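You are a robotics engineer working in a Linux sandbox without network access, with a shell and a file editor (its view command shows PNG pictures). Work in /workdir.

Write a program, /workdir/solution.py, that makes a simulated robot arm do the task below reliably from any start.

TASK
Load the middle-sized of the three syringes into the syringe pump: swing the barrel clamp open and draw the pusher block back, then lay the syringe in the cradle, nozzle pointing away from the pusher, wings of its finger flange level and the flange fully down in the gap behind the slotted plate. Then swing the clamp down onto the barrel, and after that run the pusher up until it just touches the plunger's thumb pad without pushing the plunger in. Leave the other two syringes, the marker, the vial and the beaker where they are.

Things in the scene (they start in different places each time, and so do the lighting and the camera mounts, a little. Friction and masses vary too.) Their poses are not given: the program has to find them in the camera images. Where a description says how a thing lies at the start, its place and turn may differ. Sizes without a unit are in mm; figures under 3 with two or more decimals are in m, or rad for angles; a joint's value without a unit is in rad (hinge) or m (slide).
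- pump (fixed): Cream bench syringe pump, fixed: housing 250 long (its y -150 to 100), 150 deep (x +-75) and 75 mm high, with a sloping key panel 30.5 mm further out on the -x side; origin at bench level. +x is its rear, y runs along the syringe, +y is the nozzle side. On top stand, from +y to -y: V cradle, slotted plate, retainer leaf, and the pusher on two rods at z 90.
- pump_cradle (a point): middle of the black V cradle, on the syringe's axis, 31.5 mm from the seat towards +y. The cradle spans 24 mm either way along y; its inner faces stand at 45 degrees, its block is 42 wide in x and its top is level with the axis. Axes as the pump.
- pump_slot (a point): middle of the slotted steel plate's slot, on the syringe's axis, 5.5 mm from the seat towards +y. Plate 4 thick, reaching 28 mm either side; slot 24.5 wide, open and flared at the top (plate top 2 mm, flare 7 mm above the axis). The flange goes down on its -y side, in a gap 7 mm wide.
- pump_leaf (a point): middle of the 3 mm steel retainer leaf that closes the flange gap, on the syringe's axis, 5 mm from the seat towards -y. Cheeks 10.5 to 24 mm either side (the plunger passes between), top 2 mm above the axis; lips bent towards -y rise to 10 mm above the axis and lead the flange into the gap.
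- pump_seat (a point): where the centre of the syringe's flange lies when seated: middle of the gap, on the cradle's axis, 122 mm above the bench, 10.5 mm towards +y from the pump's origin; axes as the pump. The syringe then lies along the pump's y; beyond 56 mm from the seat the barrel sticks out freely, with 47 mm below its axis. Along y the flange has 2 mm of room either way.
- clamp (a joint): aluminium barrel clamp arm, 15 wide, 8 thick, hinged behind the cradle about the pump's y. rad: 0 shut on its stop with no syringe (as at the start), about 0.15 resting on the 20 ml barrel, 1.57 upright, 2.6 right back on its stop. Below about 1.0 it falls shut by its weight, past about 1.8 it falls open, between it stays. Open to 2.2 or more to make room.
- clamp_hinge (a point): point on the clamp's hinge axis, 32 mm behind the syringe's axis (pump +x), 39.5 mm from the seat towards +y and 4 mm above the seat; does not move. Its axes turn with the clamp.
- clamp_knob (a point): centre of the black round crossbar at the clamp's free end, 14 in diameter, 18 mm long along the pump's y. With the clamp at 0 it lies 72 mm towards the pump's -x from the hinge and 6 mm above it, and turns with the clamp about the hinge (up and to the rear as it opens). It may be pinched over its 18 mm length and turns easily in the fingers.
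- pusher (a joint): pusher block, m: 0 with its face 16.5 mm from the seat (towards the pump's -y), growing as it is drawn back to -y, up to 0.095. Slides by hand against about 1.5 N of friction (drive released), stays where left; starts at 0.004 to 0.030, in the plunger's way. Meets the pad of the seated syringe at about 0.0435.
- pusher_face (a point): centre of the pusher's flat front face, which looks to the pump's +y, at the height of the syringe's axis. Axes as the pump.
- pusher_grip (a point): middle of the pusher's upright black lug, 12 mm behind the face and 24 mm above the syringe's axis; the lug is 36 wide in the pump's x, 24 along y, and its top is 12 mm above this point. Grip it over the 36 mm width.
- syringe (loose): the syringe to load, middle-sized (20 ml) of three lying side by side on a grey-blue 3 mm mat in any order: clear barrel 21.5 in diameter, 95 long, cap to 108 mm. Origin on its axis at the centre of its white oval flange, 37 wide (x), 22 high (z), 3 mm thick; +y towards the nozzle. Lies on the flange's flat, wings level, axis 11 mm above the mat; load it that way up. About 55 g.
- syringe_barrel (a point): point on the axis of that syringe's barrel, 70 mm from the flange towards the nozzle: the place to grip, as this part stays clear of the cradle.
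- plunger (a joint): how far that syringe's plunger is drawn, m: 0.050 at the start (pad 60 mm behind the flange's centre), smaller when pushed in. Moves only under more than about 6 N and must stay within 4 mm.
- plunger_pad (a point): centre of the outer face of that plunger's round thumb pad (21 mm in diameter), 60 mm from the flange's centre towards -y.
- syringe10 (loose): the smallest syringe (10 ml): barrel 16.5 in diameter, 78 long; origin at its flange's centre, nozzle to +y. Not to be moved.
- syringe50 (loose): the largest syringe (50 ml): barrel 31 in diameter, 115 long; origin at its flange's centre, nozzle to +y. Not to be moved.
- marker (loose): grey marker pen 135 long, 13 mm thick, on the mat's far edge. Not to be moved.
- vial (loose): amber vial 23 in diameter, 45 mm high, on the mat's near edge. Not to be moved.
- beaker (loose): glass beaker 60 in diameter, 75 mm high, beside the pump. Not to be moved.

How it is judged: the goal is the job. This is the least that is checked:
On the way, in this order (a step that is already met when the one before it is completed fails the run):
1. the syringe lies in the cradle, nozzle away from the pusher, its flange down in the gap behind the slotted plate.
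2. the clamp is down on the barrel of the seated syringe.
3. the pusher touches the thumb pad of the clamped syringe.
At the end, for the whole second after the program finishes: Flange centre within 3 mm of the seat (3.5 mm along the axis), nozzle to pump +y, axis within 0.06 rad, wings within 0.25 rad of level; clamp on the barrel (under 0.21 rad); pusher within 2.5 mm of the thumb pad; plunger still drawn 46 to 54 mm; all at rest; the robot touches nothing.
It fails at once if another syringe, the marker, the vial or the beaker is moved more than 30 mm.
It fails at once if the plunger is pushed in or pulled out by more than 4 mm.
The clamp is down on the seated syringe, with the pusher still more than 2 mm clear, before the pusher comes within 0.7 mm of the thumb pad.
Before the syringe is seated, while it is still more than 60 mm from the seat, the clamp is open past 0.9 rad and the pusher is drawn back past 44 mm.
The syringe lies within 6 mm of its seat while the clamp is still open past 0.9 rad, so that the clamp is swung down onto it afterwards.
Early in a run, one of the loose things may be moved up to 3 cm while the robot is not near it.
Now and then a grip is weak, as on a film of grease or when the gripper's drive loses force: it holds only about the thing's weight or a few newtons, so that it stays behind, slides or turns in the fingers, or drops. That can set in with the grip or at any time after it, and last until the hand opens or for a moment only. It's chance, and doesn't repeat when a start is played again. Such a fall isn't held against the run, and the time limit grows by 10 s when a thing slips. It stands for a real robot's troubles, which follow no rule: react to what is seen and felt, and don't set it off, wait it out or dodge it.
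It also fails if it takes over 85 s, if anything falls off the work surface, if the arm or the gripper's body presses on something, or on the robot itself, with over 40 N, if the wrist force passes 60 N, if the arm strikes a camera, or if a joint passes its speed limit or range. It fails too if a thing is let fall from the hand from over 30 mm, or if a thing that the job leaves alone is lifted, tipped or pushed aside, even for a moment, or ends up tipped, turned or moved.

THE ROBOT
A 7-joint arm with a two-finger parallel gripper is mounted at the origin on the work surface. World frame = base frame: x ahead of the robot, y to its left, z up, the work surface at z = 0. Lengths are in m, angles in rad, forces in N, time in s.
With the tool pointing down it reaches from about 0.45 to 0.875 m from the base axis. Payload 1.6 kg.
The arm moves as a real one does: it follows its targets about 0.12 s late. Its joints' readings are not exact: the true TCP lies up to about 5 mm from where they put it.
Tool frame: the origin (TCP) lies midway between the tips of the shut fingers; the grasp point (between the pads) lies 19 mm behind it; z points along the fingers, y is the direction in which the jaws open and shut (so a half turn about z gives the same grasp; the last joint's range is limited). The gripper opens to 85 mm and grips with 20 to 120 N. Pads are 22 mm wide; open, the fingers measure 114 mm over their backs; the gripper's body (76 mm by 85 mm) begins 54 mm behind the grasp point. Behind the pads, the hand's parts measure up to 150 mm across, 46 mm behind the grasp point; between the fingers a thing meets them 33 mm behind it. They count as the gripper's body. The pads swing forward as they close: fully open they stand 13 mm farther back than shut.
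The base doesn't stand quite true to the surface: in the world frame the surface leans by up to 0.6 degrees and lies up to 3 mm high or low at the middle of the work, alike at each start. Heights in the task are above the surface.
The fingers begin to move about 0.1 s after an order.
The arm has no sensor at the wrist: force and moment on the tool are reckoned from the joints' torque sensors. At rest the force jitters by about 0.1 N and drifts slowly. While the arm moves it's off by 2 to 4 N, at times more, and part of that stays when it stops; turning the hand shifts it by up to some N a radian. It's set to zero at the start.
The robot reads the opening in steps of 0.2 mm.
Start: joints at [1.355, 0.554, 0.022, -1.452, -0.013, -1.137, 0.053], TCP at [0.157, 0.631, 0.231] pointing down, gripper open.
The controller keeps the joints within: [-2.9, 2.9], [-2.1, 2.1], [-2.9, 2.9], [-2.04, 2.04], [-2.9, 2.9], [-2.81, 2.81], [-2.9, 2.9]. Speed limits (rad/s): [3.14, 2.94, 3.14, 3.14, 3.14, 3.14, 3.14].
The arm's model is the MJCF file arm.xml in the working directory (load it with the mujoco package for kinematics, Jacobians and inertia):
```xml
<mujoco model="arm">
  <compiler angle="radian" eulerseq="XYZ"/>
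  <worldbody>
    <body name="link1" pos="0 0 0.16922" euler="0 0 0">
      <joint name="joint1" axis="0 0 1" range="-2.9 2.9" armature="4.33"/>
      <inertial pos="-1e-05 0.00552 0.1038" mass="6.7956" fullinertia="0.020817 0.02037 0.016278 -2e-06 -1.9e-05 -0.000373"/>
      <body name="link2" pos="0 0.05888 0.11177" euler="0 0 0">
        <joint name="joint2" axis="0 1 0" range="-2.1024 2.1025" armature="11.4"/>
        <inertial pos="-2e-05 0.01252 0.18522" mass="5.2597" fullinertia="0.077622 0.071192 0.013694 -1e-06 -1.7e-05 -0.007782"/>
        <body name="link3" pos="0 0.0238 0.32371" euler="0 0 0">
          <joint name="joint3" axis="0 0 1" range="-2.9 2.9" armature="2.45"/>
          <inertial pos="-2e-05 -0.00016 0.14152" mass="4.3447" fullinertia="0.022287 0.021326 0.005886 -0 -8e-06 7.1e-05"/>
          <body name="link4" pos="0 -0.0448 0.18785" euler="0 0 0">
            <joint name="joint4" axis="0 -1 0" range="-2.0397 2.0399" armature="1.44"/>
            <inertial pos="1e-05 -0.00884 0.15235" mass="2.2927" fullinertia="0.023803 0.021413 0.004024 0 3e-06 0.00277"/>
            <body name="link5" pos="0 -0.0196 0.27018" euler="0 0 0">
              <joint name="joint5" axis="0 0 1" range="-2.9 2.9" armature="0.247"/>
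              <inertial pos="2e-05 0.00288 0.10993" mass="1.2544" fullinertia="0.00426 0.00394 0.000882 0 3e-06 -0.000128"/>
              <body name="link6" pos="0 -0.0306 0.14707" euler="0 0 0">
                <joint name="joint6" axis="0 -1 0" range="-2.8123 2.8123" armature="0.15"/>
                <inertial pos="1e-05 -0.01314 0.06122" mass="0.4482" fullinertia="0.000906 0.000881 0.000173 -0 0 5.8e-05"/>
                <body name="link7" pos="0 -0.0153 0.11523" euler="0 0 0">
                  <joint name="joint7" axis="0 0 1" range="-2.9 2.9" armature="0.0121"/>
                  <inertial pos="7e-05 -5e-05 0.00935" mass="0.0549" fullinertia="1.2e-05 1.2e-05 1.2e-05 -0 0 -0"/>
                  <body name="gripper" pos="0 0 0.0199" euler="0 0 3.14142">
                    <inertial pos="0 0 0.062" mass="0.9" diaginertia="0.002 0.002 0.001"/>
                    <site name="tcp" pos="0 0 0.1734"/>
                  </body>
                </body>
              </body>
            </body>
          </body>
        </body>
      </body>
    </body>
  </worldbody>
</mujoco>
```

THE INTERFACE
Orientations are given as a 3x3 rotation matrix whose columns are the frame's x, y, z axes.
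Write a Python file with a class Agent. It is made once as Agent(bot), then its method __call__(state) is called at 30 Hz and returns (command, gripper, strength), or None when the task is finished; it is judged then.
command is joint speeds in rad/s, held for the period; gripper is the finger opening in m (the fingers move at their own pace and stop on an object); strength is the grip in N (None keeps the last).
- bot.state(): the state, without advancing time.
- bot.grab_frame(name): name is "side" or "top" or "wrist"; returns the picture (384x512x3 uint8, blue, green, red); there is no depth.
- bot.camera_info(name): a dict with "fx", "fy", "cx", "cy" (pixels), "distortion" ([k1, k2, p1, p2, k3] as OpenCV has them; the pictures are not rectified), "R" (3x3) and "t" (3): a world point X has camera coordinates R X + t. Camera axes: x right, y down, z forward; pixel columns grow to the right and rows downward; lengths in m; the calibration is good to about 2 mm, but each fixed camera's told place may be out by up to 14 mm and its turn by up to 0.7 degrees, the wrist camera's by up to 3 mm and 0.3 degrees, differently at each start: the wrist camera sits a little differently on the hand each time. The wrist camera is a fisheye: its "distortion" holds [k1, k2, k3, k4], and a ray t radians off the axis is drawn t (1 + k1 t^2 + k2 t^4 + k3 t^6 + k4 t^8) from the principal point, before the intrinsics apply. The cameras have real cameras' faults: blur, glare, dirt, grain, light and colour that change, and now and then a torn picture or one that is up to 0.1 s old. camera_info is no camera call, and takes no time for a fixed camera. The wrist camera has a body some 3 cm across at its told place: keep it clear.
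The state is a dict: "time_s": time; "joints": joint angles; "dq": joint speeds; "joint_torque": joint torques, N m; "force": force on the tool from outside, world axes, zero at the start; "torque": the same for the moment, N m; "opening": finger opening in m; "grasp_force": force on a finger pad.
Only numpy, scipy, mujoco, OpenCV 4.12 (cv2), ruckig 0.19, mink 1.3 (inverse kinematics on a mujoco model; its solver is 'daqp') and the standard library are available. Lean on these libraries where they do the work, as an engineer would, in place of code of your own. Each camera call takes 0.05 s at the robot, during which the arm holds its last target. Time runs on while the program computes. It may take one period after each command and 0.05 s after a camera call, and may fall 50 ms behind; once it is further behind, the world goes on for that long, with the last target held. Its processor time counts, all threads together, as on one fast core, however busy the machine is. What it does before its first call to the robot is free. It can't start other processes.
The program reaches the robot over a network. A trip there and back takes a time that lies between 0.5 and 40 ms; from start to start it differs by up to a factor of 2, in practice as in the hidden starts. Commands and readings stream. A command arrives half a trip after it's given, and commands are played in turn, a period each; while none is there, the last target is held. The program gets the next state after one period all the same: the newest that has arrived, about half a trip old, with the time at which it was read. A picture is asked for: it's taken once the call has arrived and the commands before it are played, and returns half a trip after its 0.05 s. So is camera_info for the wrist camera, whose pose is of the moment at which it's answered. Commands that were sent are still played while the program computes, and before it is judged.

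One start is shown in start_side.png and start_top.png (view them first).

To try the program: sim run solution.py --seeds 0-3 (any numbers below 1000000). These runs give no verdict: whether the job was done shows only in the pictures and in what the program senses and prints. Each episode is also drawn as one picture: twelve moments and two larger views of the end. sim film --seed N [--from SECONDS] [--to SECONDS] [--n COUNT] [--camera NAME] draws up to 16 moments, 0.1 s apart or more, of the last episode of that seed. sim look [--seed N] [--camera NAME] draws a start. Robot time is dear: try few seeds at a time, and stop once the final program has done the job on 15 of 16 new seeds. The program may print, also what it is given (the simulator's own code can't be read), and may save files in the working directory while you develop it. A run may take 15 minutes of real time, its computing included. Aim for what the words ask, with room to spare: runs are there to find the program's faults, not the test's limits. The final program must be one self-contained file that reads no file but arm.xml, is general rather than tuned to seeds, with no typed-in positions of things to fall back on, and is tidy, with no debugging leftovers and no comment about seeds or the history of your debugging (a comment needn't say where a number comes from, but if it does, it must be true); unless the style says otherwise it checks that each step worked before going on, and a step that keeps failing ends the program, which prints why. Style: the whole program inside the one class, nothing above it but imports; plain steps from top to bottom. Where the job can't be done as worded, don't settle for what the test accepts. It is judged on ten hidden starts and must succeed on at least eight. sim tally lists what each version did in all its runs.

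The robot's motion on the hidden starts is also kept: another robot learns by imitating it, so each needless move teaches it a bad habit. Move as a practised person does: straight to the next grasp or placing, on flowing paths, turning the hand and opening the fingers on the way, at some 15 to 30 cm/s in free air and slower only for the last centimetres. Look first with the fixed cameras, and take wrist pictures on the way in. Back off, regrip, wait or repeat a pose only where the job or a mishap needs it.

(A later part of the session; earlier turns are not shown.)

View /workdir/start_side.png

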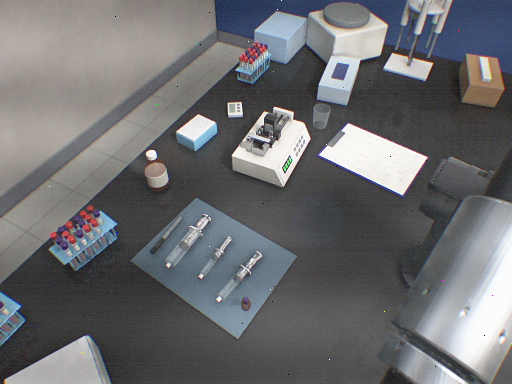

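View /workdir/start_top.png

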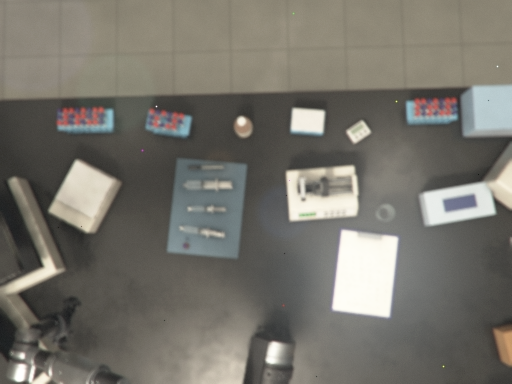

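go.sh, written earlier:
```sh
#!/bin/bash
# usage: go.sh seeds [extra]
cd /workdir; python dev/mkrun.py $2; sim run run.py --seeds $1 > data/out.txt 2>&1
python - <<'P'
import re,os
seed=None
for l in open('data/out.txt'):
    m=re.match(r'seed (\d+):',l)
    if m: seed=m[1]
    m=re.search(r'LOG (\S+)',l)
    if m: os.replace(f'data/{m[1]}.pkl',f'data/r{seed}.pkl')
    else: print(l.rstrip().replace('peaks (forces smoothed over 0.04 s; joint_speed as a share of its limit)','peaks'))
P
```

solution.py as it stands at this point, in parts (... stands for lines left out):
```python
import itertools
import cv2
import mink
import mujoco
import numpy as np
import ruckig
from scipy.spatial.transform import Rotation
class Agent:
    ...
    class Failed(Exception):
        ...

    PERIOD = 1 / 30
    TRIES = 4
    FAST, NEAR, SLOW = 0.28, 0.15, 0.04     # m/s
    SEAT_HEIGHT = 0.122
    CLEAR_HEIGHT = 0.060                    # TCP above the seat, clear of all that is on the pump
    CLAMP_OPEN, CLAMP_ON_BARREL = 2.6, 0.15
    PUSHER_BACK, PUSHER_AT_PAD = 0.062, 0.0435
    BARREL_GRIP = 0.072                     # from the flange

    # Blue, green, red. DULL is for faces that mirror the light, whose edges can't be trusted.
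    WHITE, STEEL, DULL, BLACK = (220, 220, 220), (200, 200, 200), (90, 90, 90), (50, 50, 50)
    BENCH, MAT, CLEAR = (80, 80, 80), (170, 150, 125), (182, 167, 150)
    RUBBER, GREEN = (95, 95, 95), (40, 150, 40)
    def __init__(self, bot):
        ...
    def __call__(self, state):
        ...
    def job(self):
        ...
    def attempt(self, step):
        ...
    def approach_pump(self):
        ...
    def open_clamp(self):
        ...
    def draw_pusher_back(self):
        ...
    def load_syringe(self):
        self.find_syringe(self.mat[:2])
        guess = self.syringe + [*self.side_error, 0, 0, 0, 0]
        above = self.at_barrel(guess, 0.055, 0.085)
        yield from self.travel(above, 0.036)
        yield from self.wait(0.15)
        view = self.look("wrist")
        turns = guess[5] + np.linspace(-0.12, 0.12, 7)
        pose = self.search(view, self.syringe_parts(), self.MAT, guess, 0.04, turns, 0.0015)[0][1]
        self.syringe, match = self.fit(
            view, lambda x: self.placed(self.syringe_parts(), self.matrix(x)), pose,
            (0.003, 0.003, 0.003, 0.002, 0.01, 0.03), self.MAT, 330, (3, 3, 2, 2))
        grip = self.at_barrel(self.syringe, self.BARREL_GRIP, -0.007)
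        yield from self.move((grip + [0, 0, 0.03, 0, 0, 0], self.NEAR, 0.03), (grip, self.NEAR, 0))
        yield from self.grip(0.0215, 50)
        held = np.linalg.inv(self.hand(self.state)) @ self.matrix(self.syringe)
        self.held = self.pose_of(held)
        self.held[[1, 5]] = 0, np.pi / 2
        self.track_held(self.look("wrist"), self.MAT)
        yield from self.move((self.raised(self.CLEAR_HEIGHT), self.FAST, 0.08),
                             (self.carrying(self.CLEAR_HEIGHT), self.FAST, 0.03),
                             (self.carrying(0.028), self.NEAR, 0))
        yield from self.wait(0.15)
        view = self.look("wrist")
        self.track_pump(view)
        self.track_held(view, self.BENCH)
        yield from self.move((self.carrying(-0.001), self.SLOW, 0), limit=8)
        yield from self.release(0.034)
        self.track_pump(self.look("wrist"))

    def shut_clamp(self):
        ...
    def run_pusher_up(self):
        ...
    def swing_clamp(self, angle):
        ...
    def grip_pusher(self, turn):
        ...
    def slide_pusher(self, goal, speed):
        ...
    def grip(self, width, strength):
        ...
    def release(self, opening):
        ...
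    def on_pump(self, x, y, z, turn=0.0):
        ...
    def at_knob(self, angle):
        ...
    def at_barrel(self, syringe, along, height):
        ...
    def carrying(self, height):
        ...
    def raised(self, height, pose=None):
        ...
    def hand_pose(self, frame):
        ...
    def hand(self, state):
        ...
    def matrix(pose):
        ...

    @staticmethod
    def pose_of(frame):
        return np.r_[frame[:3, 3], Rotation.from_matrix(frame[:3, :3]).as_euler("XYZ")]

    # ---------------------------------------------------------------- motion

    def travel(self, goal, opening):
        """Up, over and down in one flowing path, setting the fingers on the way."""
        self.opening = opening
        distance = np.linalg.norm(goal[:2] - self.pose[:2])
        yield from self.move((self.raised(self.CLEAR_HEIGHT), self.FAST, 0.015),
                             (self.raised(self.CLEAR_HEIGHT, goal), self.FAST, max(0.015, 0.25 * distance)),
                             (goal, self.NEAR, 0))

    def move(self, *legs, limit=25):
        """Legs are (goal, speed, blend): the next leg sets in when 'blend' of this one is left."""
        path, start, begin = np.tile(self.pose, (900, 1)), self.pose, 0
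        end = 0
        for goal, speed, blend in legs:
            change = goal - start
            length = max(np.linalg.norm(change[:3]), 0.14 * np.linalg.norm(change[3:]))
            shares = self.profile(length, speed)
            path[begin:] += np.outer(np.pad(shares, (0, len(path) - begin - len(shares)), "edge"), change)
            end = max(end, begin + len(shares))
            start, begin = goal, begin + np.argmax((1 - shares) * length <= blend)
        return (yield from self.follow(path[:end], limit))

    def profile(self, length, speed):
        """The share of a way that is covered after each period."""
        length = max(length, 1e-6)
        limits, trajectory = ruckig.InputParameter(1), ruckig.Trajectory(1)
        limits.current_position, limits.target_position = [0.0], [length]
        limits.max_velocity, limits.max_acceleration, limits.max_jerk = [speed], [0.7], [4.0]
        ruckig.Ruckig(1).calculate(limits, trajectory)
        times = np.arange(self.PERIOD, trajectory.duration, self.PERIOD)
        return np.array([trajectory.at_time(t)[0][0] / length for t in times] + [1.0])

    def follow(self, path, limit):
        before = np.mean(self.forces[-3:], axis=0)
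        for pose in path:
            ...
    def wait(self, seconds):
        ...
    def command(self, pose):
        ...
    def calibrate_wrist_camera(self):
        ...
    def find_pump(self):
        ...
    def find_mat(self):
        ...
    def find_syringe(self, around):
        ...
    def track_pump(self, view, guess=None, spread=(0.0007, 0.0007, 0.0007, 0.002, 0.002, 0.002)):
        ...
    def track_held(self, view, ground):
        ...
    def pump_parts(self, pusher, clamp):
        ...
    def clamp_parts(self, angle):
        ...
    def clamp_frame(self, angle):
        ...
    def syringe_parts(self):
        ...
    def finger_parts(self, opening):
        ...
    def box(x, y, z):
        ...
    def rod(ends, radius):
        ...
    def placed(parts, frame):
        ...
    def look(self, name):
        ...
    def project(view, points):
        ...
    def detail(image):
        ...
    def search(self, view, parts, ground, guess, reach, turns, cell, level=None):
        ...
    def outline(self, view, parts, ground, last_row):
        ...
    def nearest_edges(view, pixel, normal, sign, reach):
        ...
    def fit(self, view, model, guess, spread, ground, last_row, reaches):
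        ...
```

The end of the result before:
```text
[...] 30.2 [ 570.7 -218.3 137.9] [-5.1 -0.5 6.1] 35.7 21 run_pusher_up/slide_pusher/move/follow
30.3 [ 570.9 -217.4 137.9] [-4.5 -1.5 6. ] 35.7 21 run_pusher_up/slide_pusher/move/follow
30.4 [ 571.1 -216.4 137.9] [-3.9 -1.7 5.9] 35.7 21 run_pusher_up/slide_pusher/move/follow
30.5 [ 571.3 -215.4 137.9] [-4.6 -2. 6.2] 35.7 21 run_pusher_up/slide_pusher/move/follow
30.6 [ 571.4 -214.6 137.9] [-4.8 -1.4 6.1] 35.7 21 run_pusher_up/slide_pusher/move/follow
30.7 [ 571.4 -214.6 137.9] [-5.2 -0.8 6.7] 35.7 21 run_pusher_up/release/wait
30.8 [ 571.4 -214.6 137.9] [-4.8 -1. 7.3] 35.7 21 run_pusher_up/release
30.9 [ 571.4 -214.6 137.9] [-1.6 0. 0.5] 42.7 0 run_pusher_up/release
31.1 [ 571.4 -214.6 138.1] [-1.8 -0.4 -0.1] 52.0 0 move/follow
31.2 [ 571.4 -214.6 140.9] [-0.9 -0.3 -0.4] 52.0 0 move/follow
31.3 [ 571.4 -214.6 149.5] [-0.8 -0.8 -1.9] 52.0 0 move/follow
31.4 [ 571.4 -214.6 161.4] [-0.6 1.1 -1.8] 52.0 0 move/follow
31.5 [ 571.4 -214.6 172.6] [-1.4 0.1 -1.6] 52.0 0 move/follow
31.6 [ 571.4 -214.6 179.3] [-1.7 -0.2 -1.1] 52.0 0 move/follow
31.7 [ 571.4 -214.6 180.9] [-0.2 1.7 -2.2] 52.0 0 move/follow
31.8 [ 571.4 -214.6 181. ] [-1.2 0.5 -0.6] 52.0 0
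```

```bash
cd /workdir; python - <<'E'
s=open('solution.py').read()
a=s.index('    def travel('); b=s.index('    def profile(')
s=s[:a]+'''    def travel(self, goal, opening):
        """Up, over and down in one flowing path, setting the fingers once they are clear."""
        drop = self.pump[2] + self.CLEAR_HEIGHT - goal[2]
        path = self.path((self.raised(self.CLEAR_HEIGHT), self.FAST, 0.010),
                         (self.raised(self.CLEAR_HEIGHT, goal), self.FAST, max(0.010, 0.3 * drop)),
                         (goal, self.NEAR, 0))
        clear = np.argmax(path[:, 2] > self.pump[2] + self.CLEAR_HEIGHT - 0.010)
        yield from self.follow(path[:clear], 25)
        self.opening = opening
        yield from self.follow(path[clear:], 25)

    def move(self, *legs, limit=25):
        return (yield from self.follow(self.path(*legs), limit))

    def path(self, *legs):
        """Legs are (goal, speed, corner): when 'corner' of one is left, as much of the next is done."""
        path, start = np.tile(self.pose, (900, 1)), self.pose
        begin = end = handover = corner = 0
        for goal, speed, next_corner in legs:
            change = goal - start
            length = max(np.linalg.norm(change[:3]), 0.14 * np.linalg.norm(change[3:]))
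            shares = self.profile(length, speed)
            begin = max(begin, handover - np.sum(shares * length < corner))
            path[begin:] += np.outer(np.pad(shares, (0, len(path) - begin - len(shares)), "edge"), change)
            start, corner, end = goal, next_corner, max(end, begin + len(shares))
            handover = begin + np.sum((1 - shares) * length > corner)
        return path[:end]

'''+s[b:]
s=s.replace('self.carrying(-0.001)','self.carrying(-0.0002)').replace('self.FAST, 0.08)','self.FAST, 0.03)').replace('(self.carrying(self.CLEAR_HEIGHT), self.FAST, 0.03)','(self.carrying(self.CLEAR_HEIGHT), self.FAST, 0.015)').replace('self.NEAR, 0.03), (grip','self.NEAR, 0.012), (grip')
s=s.replace('self.grip(0.0215, 50)','self.grip(0.020, 50)').replace('PUSHER_AT_PAD = 0.062','PUSHER_AT_PAD = 0.058')
open('solution.py','w').write(s)
E
dev/go.sh 11-14; for s in 11 12 13 14; do python dev/show.py $s; cp data/m.png data/m$s.png; done
```

```text
seed 11: ran (30.47 s, 1.04 s of it while the program computed)
  peaks: {'wrist_N': 21.48, 'joint_speed': 0.69}
  printed:
    Done: the syringe is seated and clamped, and the pusher is at its thumb pad.
seed 12: ran (30.64 s, 1.14 s of it while the program computed)
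  peaks: {'wrist_N': 20.67, 'joint_speed': 0.69}
  printed:
    Done: the syringe is seated and clamped, and the pusher is at its thumb pad.
seed 13: ran (29.7 s, 0.91 s of it while the program computed)
  peaks: {'wrist_N': 20.39, 'joint_speed': 0.69}
  printed:
    Done: the syringe is seated and clamped, and the pusher is at its thumb pad.
seed 14: ran (30.38 s, 0.94 s of it while the program computed)
  peaks: {'wrist_N': 16.08, 'joint_speed': 0.68}
  printed:
    Done: the syringe is seated and clamped, and the pusher is at its thumb pad.
seed 11 drawn, picture: /workdir/pics/film_18_11.png
seed 12 drawn, picture: /workdir/pics/film_18_12.png
seed 13 drawn, picture: /workdir/pics/film_18_13.png
seed 14 drawn, picture: /workdir/pics/film_18_14.png
4 run
0 0.1 calibrate_wrist_camera fit calibrate_wrist_camera [-2.2 -0.7 -1.1 -0.3  0.5 -0.2] 0.92 cpu 0.006
1 0.1 find_pump search find_pump [ 539.1 -125.7  122.     0.     0.  -141.6] 0.67 cpu 0.238
1 0.1 find_pump search find_pump [ 542.4 -130.4  122.     0.     0.  -174.9] 0.62 cpu 0.020
2 0.2 find_pump search find_pump [ 578.5 -132.7  122.     0.     0.  -174.9] 0.42 cpu 0.016
3 0.5 find_mat search find_mat [ 501.3  221.1    3.     0.     0.  2800. ] 0.57 cpu 0.124
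4 0.7 find_syringe search find_syringe [ 538.5  204.4   14.     0.     0.  3018.4] 0.64 cpu 0.402
5 4.8 approach_pump search approach_pump [ 558.  -128.   122.     0.     0.  -174.9] 0.47 cpu 0.027
5 4.8 approach_pump fit track_pump [ 558.7 -126.2  121.    -6.     0.8 -177.8   18.8] 0.75 cpu 0.026
6 10.1 draw_pusher_back fit track_pump [ 558.6 -125.8  120.7   -6.5    1.4 -177.2   22.2] 0.77 cpu 0.018
7 11.1 draw_pusher_back fit track_pump [ 558.8 -123.7  120.6   -6.4    2.4 -176.6   60.4] 0.80 cpu 0.018
8 11.2 find_syringe search find_syringe [ 538.5  204.4   14.     0.     0.  3018.4] 0.64 cpu 0.347
9 14.0 load_syringe search load_syringe [ 521.8  212.1   14.     0.     0.  3018.4] 0.53 cpu 0.025
9 14.0 load_syringe fit load_syringe [ 521.8  211.7   14.3    0.     0.6 3040.6] 0.88 cpu 0.016
10 15.4 load_syringe fit track_held [  71.4    0.6    4.     2.6   32.5 1576.6] 0.91 cpu 0.014
11 18.3 load_syringe fit track_pump [ 559.  -125.6  120.8   -8.     2.  -175.3   60.4] 0.68 cpu 0.043
11 18.3 load_syringe fit track_held [  71.7    0.4    4.4    2.2   24.6 1574.8] 0.78 cpu 0.032
12 19.5 load_syringe fit track_pump [ 559.3 -125.7  121.    -7.4    7.4 -177.2   60.4] 0.57 cpu 0.027
13 23.8 shut_clamp fit track_pump [ 558.7 -125.9  121.4   -8.     6.9 -177.1   61.7] 0.77 cpu 0.018
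14 26.0 run_pusher_up fit track_pump [ 558.5 -125.9  120.6   -7.8    4.2 -177.2   62.5] 0.83 cpu 0.023
15 28.4 run_pusher_up fit track_pump [ 559.  -123.6  120.6   -7.9    2.5 -177.4   42.5] 0.78 cpu 0.016
0 0.1 calibrate_wrist_camera fit calibrate_wrist_camera [1.1 0.2 1.1 0.1 0.2 0.3] 0.85 cpu 0.009
1 0.1 find_pump search find_pump [ 566.9  -80.2  122.     0.     0.  -141.6] 0.68 cpu 0.251
1 0.1 find_pump search find_pump [ 566.9  -80.2  122.     0.     0.  -141.6] 0.64 cpu 0.016
2 0.2 find_pump search find_pump [ 570.   -88.6  122.     0.     0.  -108.3] 0.38 cpu 0.020
3 0.5 find_mat search find_mat [509.9 318.4   3.    0.    0.  200. ] 0.55 cpu 0.122
4 0.7 find_syringe search find_syringe [489.1 297.2  14.    0.    0.    8.4] 0.51 cpu 0.369
5 4.6 approach_pump search approach_pump [ 564.7  -90.   122.     0.     0.  -124.9] 0.54 cpu 0.018
5 4.6 approach_pump fit track_pump [ 564.1  -89.7  121.4    0.1    1.6 -119.6   22.8] 0.88 cpu 0.022
6 9.9 draw_pusher_back fit track_pump [ 563.9  -88.8  121.3   -0.4   -0.7 -119.9   21.9] 0.80 cpu 0.018
7 11.0 draw_pusher_back fit track_pump [ 563.6  -89.9  121.1   -1.7   -1.  -119.4   57.5] 0.87 cpu 0.018
8 11.0 find_syringe search find_syringe [489.1 297.2  14.    0.    0.    8.4] 0.53 cpu 0.408
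9 14.6 load_syringe search load_syringe [484.8 291.6  14.    0.    0.    8.4] 0.55 cpu 0.025
9 14.6 load_syringe fit load_syringe [485.  292.2  14.5  -0.4  -0.8  28.5] 0.80 cpu 0.016
10 16.0 load_syringe fit track_held [  72.5   -0.5    6.4   -0.3   -4.8 1562.8] 0.84 cpu 0.018
11 18.6 load_syringe fit track_pump [ 564.2  -90.2  121.5   -4.7   -4.  -119.1   57.5] 0.73 cpu 0.026
11 18.6 load_syringe fit track_held [  72.5   -0.4    6.3    0.7   -3.3 1562.9] 0.83 cpu 0.020
12 19.8 load_syringe fit track_pump [ 563.6  -89.6  122.2   -5.1    2.3 -120.7   57.5] 0.64 cpu 0.027
13 24.1 shut_clamp fit track_pump [ 563.8  -89.6  121.8   -3.5    3.1 -121.    59.2] 0.75 cpu 0.017
14 26.3 run_pusher_up fit track_pump [ 563.5  -89.6  121.2   -3.4    5.5 -119.9   60.6] 0.80 cpu 0.028
15 28.6 run_pusher_up fit track_pump [ 563.6  -89.2  121.1   -3.7    5.9 -118.7   45.3] 0.82 cpu 0.025
0 0.1 calibrate_wrist_camera fit calibrate_wrist_camera [ 0.1 -1.3  0.8 -0.7  0.3  0.6] 0.89 cpu 0.004
1 0.1 find_pump search find_pump [ 614.4  -94.   122.     0.     0.  -141.6] 0.64 cpu 0.251
1 0.1 find_pump search find_pump [ 614.8  -90.   122.     0.     0.  -108.3] 0.61 cpu 0.020
2 0.2 find_pump search find_pump [585.9 -99.9 122.    0.    0.  -74.9] 0.51 cpu 0.016
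3 0.4 find_mat search find_mat [ 521.6  314.3    3.     0.     0.  2700. ] 0.43 cpu 0.126
4 0.6 find_syringe search find_syringe [ 548.2  293.9   14.     0.     0.  2668.4] 0.62 cpu 0.350
5 4.6 approach_pump search approach_pump [594.2 -97.6 122.    0.    0.  -61.6] 0.57 cpu 0.017
5 4.6 approach_pump fit track_pump [594.8 -97.2 121.6  -3.2  -1.5 -85.4  15.2] 0.87 cpu 0.020
6 9.9 draw_pusher_back fit track_pump [594.2 -96.7 121.   -3.5   0.9 -85.   15.8] 0.78 cpu 0.015
7 11.0 draw_pusher_back fit track_pump [594.4 -94.  121.1  -3.2   2.7 -84.5  60.9] 0.87 cpu 0.015
8 11.0 find_syringe search find_syringe [ 548.2  293.9   14.     0.     0.  2668.4] 0.61 cpu 0.419
9 14.1 load_syringe search load_syringe [ 553.9  296.7   14.     0.     0.  2668.4] 0.69 cpu 0.028
9 14.1 load_syringe fit load_syringe [ 554.   296.5   14.4    0.3   -3.  2663.4] 0.87 cpu 0.016
10 15.5 load_syringe fit track_held [  70.6    0.2    5.7    2.2    7.  1571.3] 0.91 cpu 0.012
11 18.1 load_syringe fit track_pump [594.8 -94.6 121.2  -4.6   0.9 -84.3  60.9] 0.57 cpu 0.029
11 18.1 load_syringe fit track_held [  70.6    0.1    5.5    2.3    7.  1569.7] 0.74 cpu 0.020
12 19.1 load_syringe fit track_pump [594.8 -93.3 122.4  -4.6   7.1 -85.5  60.9] 0.60 cpu 0.024
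13 23.3 shut_clamp fit track_pump [594.6 -96.4 122.3  -4.8   6.9 -83.9  58.5] 0.81 cpu 0.017
14 25.6 run_pusher_up fit track_pump [594.2 -96.4 121.1  -4.2   4.4 -85.1  58.8] 0.81 cpu 0.015
15 27.7 run_pusher_up fit track_pump [594.2 -96.  121.   -3.9   2.7 -85.2  45.6] 0.85 cpu 0.028
0 0.1 calibrate_wrist_camera fit calibrate_wrist_camera [-1.1 -0.7 -0.3  0.2  0.5  0.5] 0.88 cpu 0.004
1 0.1 find_pump search find_pump [ 591.7 -128.   122.     0.     0.   158.4] 0.66 cpu 0.236
1 0.1 find_pump search find_pump [ 587.8 -128.7  122.     0.     0.   158.4] 0.59 cpu 0.020
2 0.2 find_pump search find_pump [ 597.6 -139.2  122.     0.     0.   158.4] 0.47 cpu 0.016
3 0.4 find_mat search find_mat [483.5 247.7   3.    0.    0.  200. ] 0.55 cpu 0.122
4 0.6 find_syringe search find_syringe [  583.2   232.9    14.      0.      0.  -2651.6] 0.27 cpu 0.355
5 4.7 approach_pump search approach_pump [ 590.2 -137.4  122.     0.     0.   158.4] 0.57 cpu 0.019
5 4.7 approach_pump fit track_pump [ 590.6 -136.2  121.7   -1.    -1.1  155.1   22. ] 0.90 cpu 0.020
6 10.0 draw_pusher_back fit track_pump [ 590.  -136.4  121.4   -2.9    3.7  155.    23. ] 0.76 cpu 0.025
7 11.0 draw_pusher_back fit track_pump [ 589.6 -134.8  121.3   -3.3    6.1  155.1   60.4] 0.83 cpu 0.026
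8 11.1 find_syringe search find_syringe [  583.2   232.9    14.      0.      0.  -2651.6] 0.27 cpu 0.384
9 14.2 load_syringe search load_syringe [  567.6   237.1    14.      0.      0.  -2731.6] 0.54 cpu 0.028
9 14.2 load_syringe fit load_syringe [  567.9   237.7    14.3    -0.     -0.7 -2730.8] 0.77 cpu 0.016
10 15.5 load_syringe fit track_held [  71.7    0.4    6.     3.2    9.8 1570.9] 0.83 cpu 0.021
11 18.5 load_syringe fit track_pump [ 590.8 -136.9  121.8   -5.4   -0.5  154.7   60.4] 0.74 cpu 0.018
11 18.5 load_syringe fit track_held [  71.8    0.3    6.2    4.1    4.8 1573.1] 0.90 cpu 0.016
12 19.7 load_syringe fit track_pump [ 590.6 -136.4  122.6   -6.3    2.5  154.4   60.4] 0.59 cpu 0.043
13 24.0 shut_clamp fit track_pump [ 590.4 -136.3  122.2   -6.5    2.2  154.4   57.5] 0.81 cpu 0.024
14 26.2 run_pusher_up fit track_pump [ 589.9 -136.4  121.6   -6.4    5.4  154.2   59.1] 0.83 cpu 0.029
15 28.3 run_pusher_up fit track_pump [ 590.  -135.9  121.6   -6.2    5.5  154.5   45.6] 0.83 cpu 0.016
```

View /workdir/data/m11.png

View /workdir/data/m12.png

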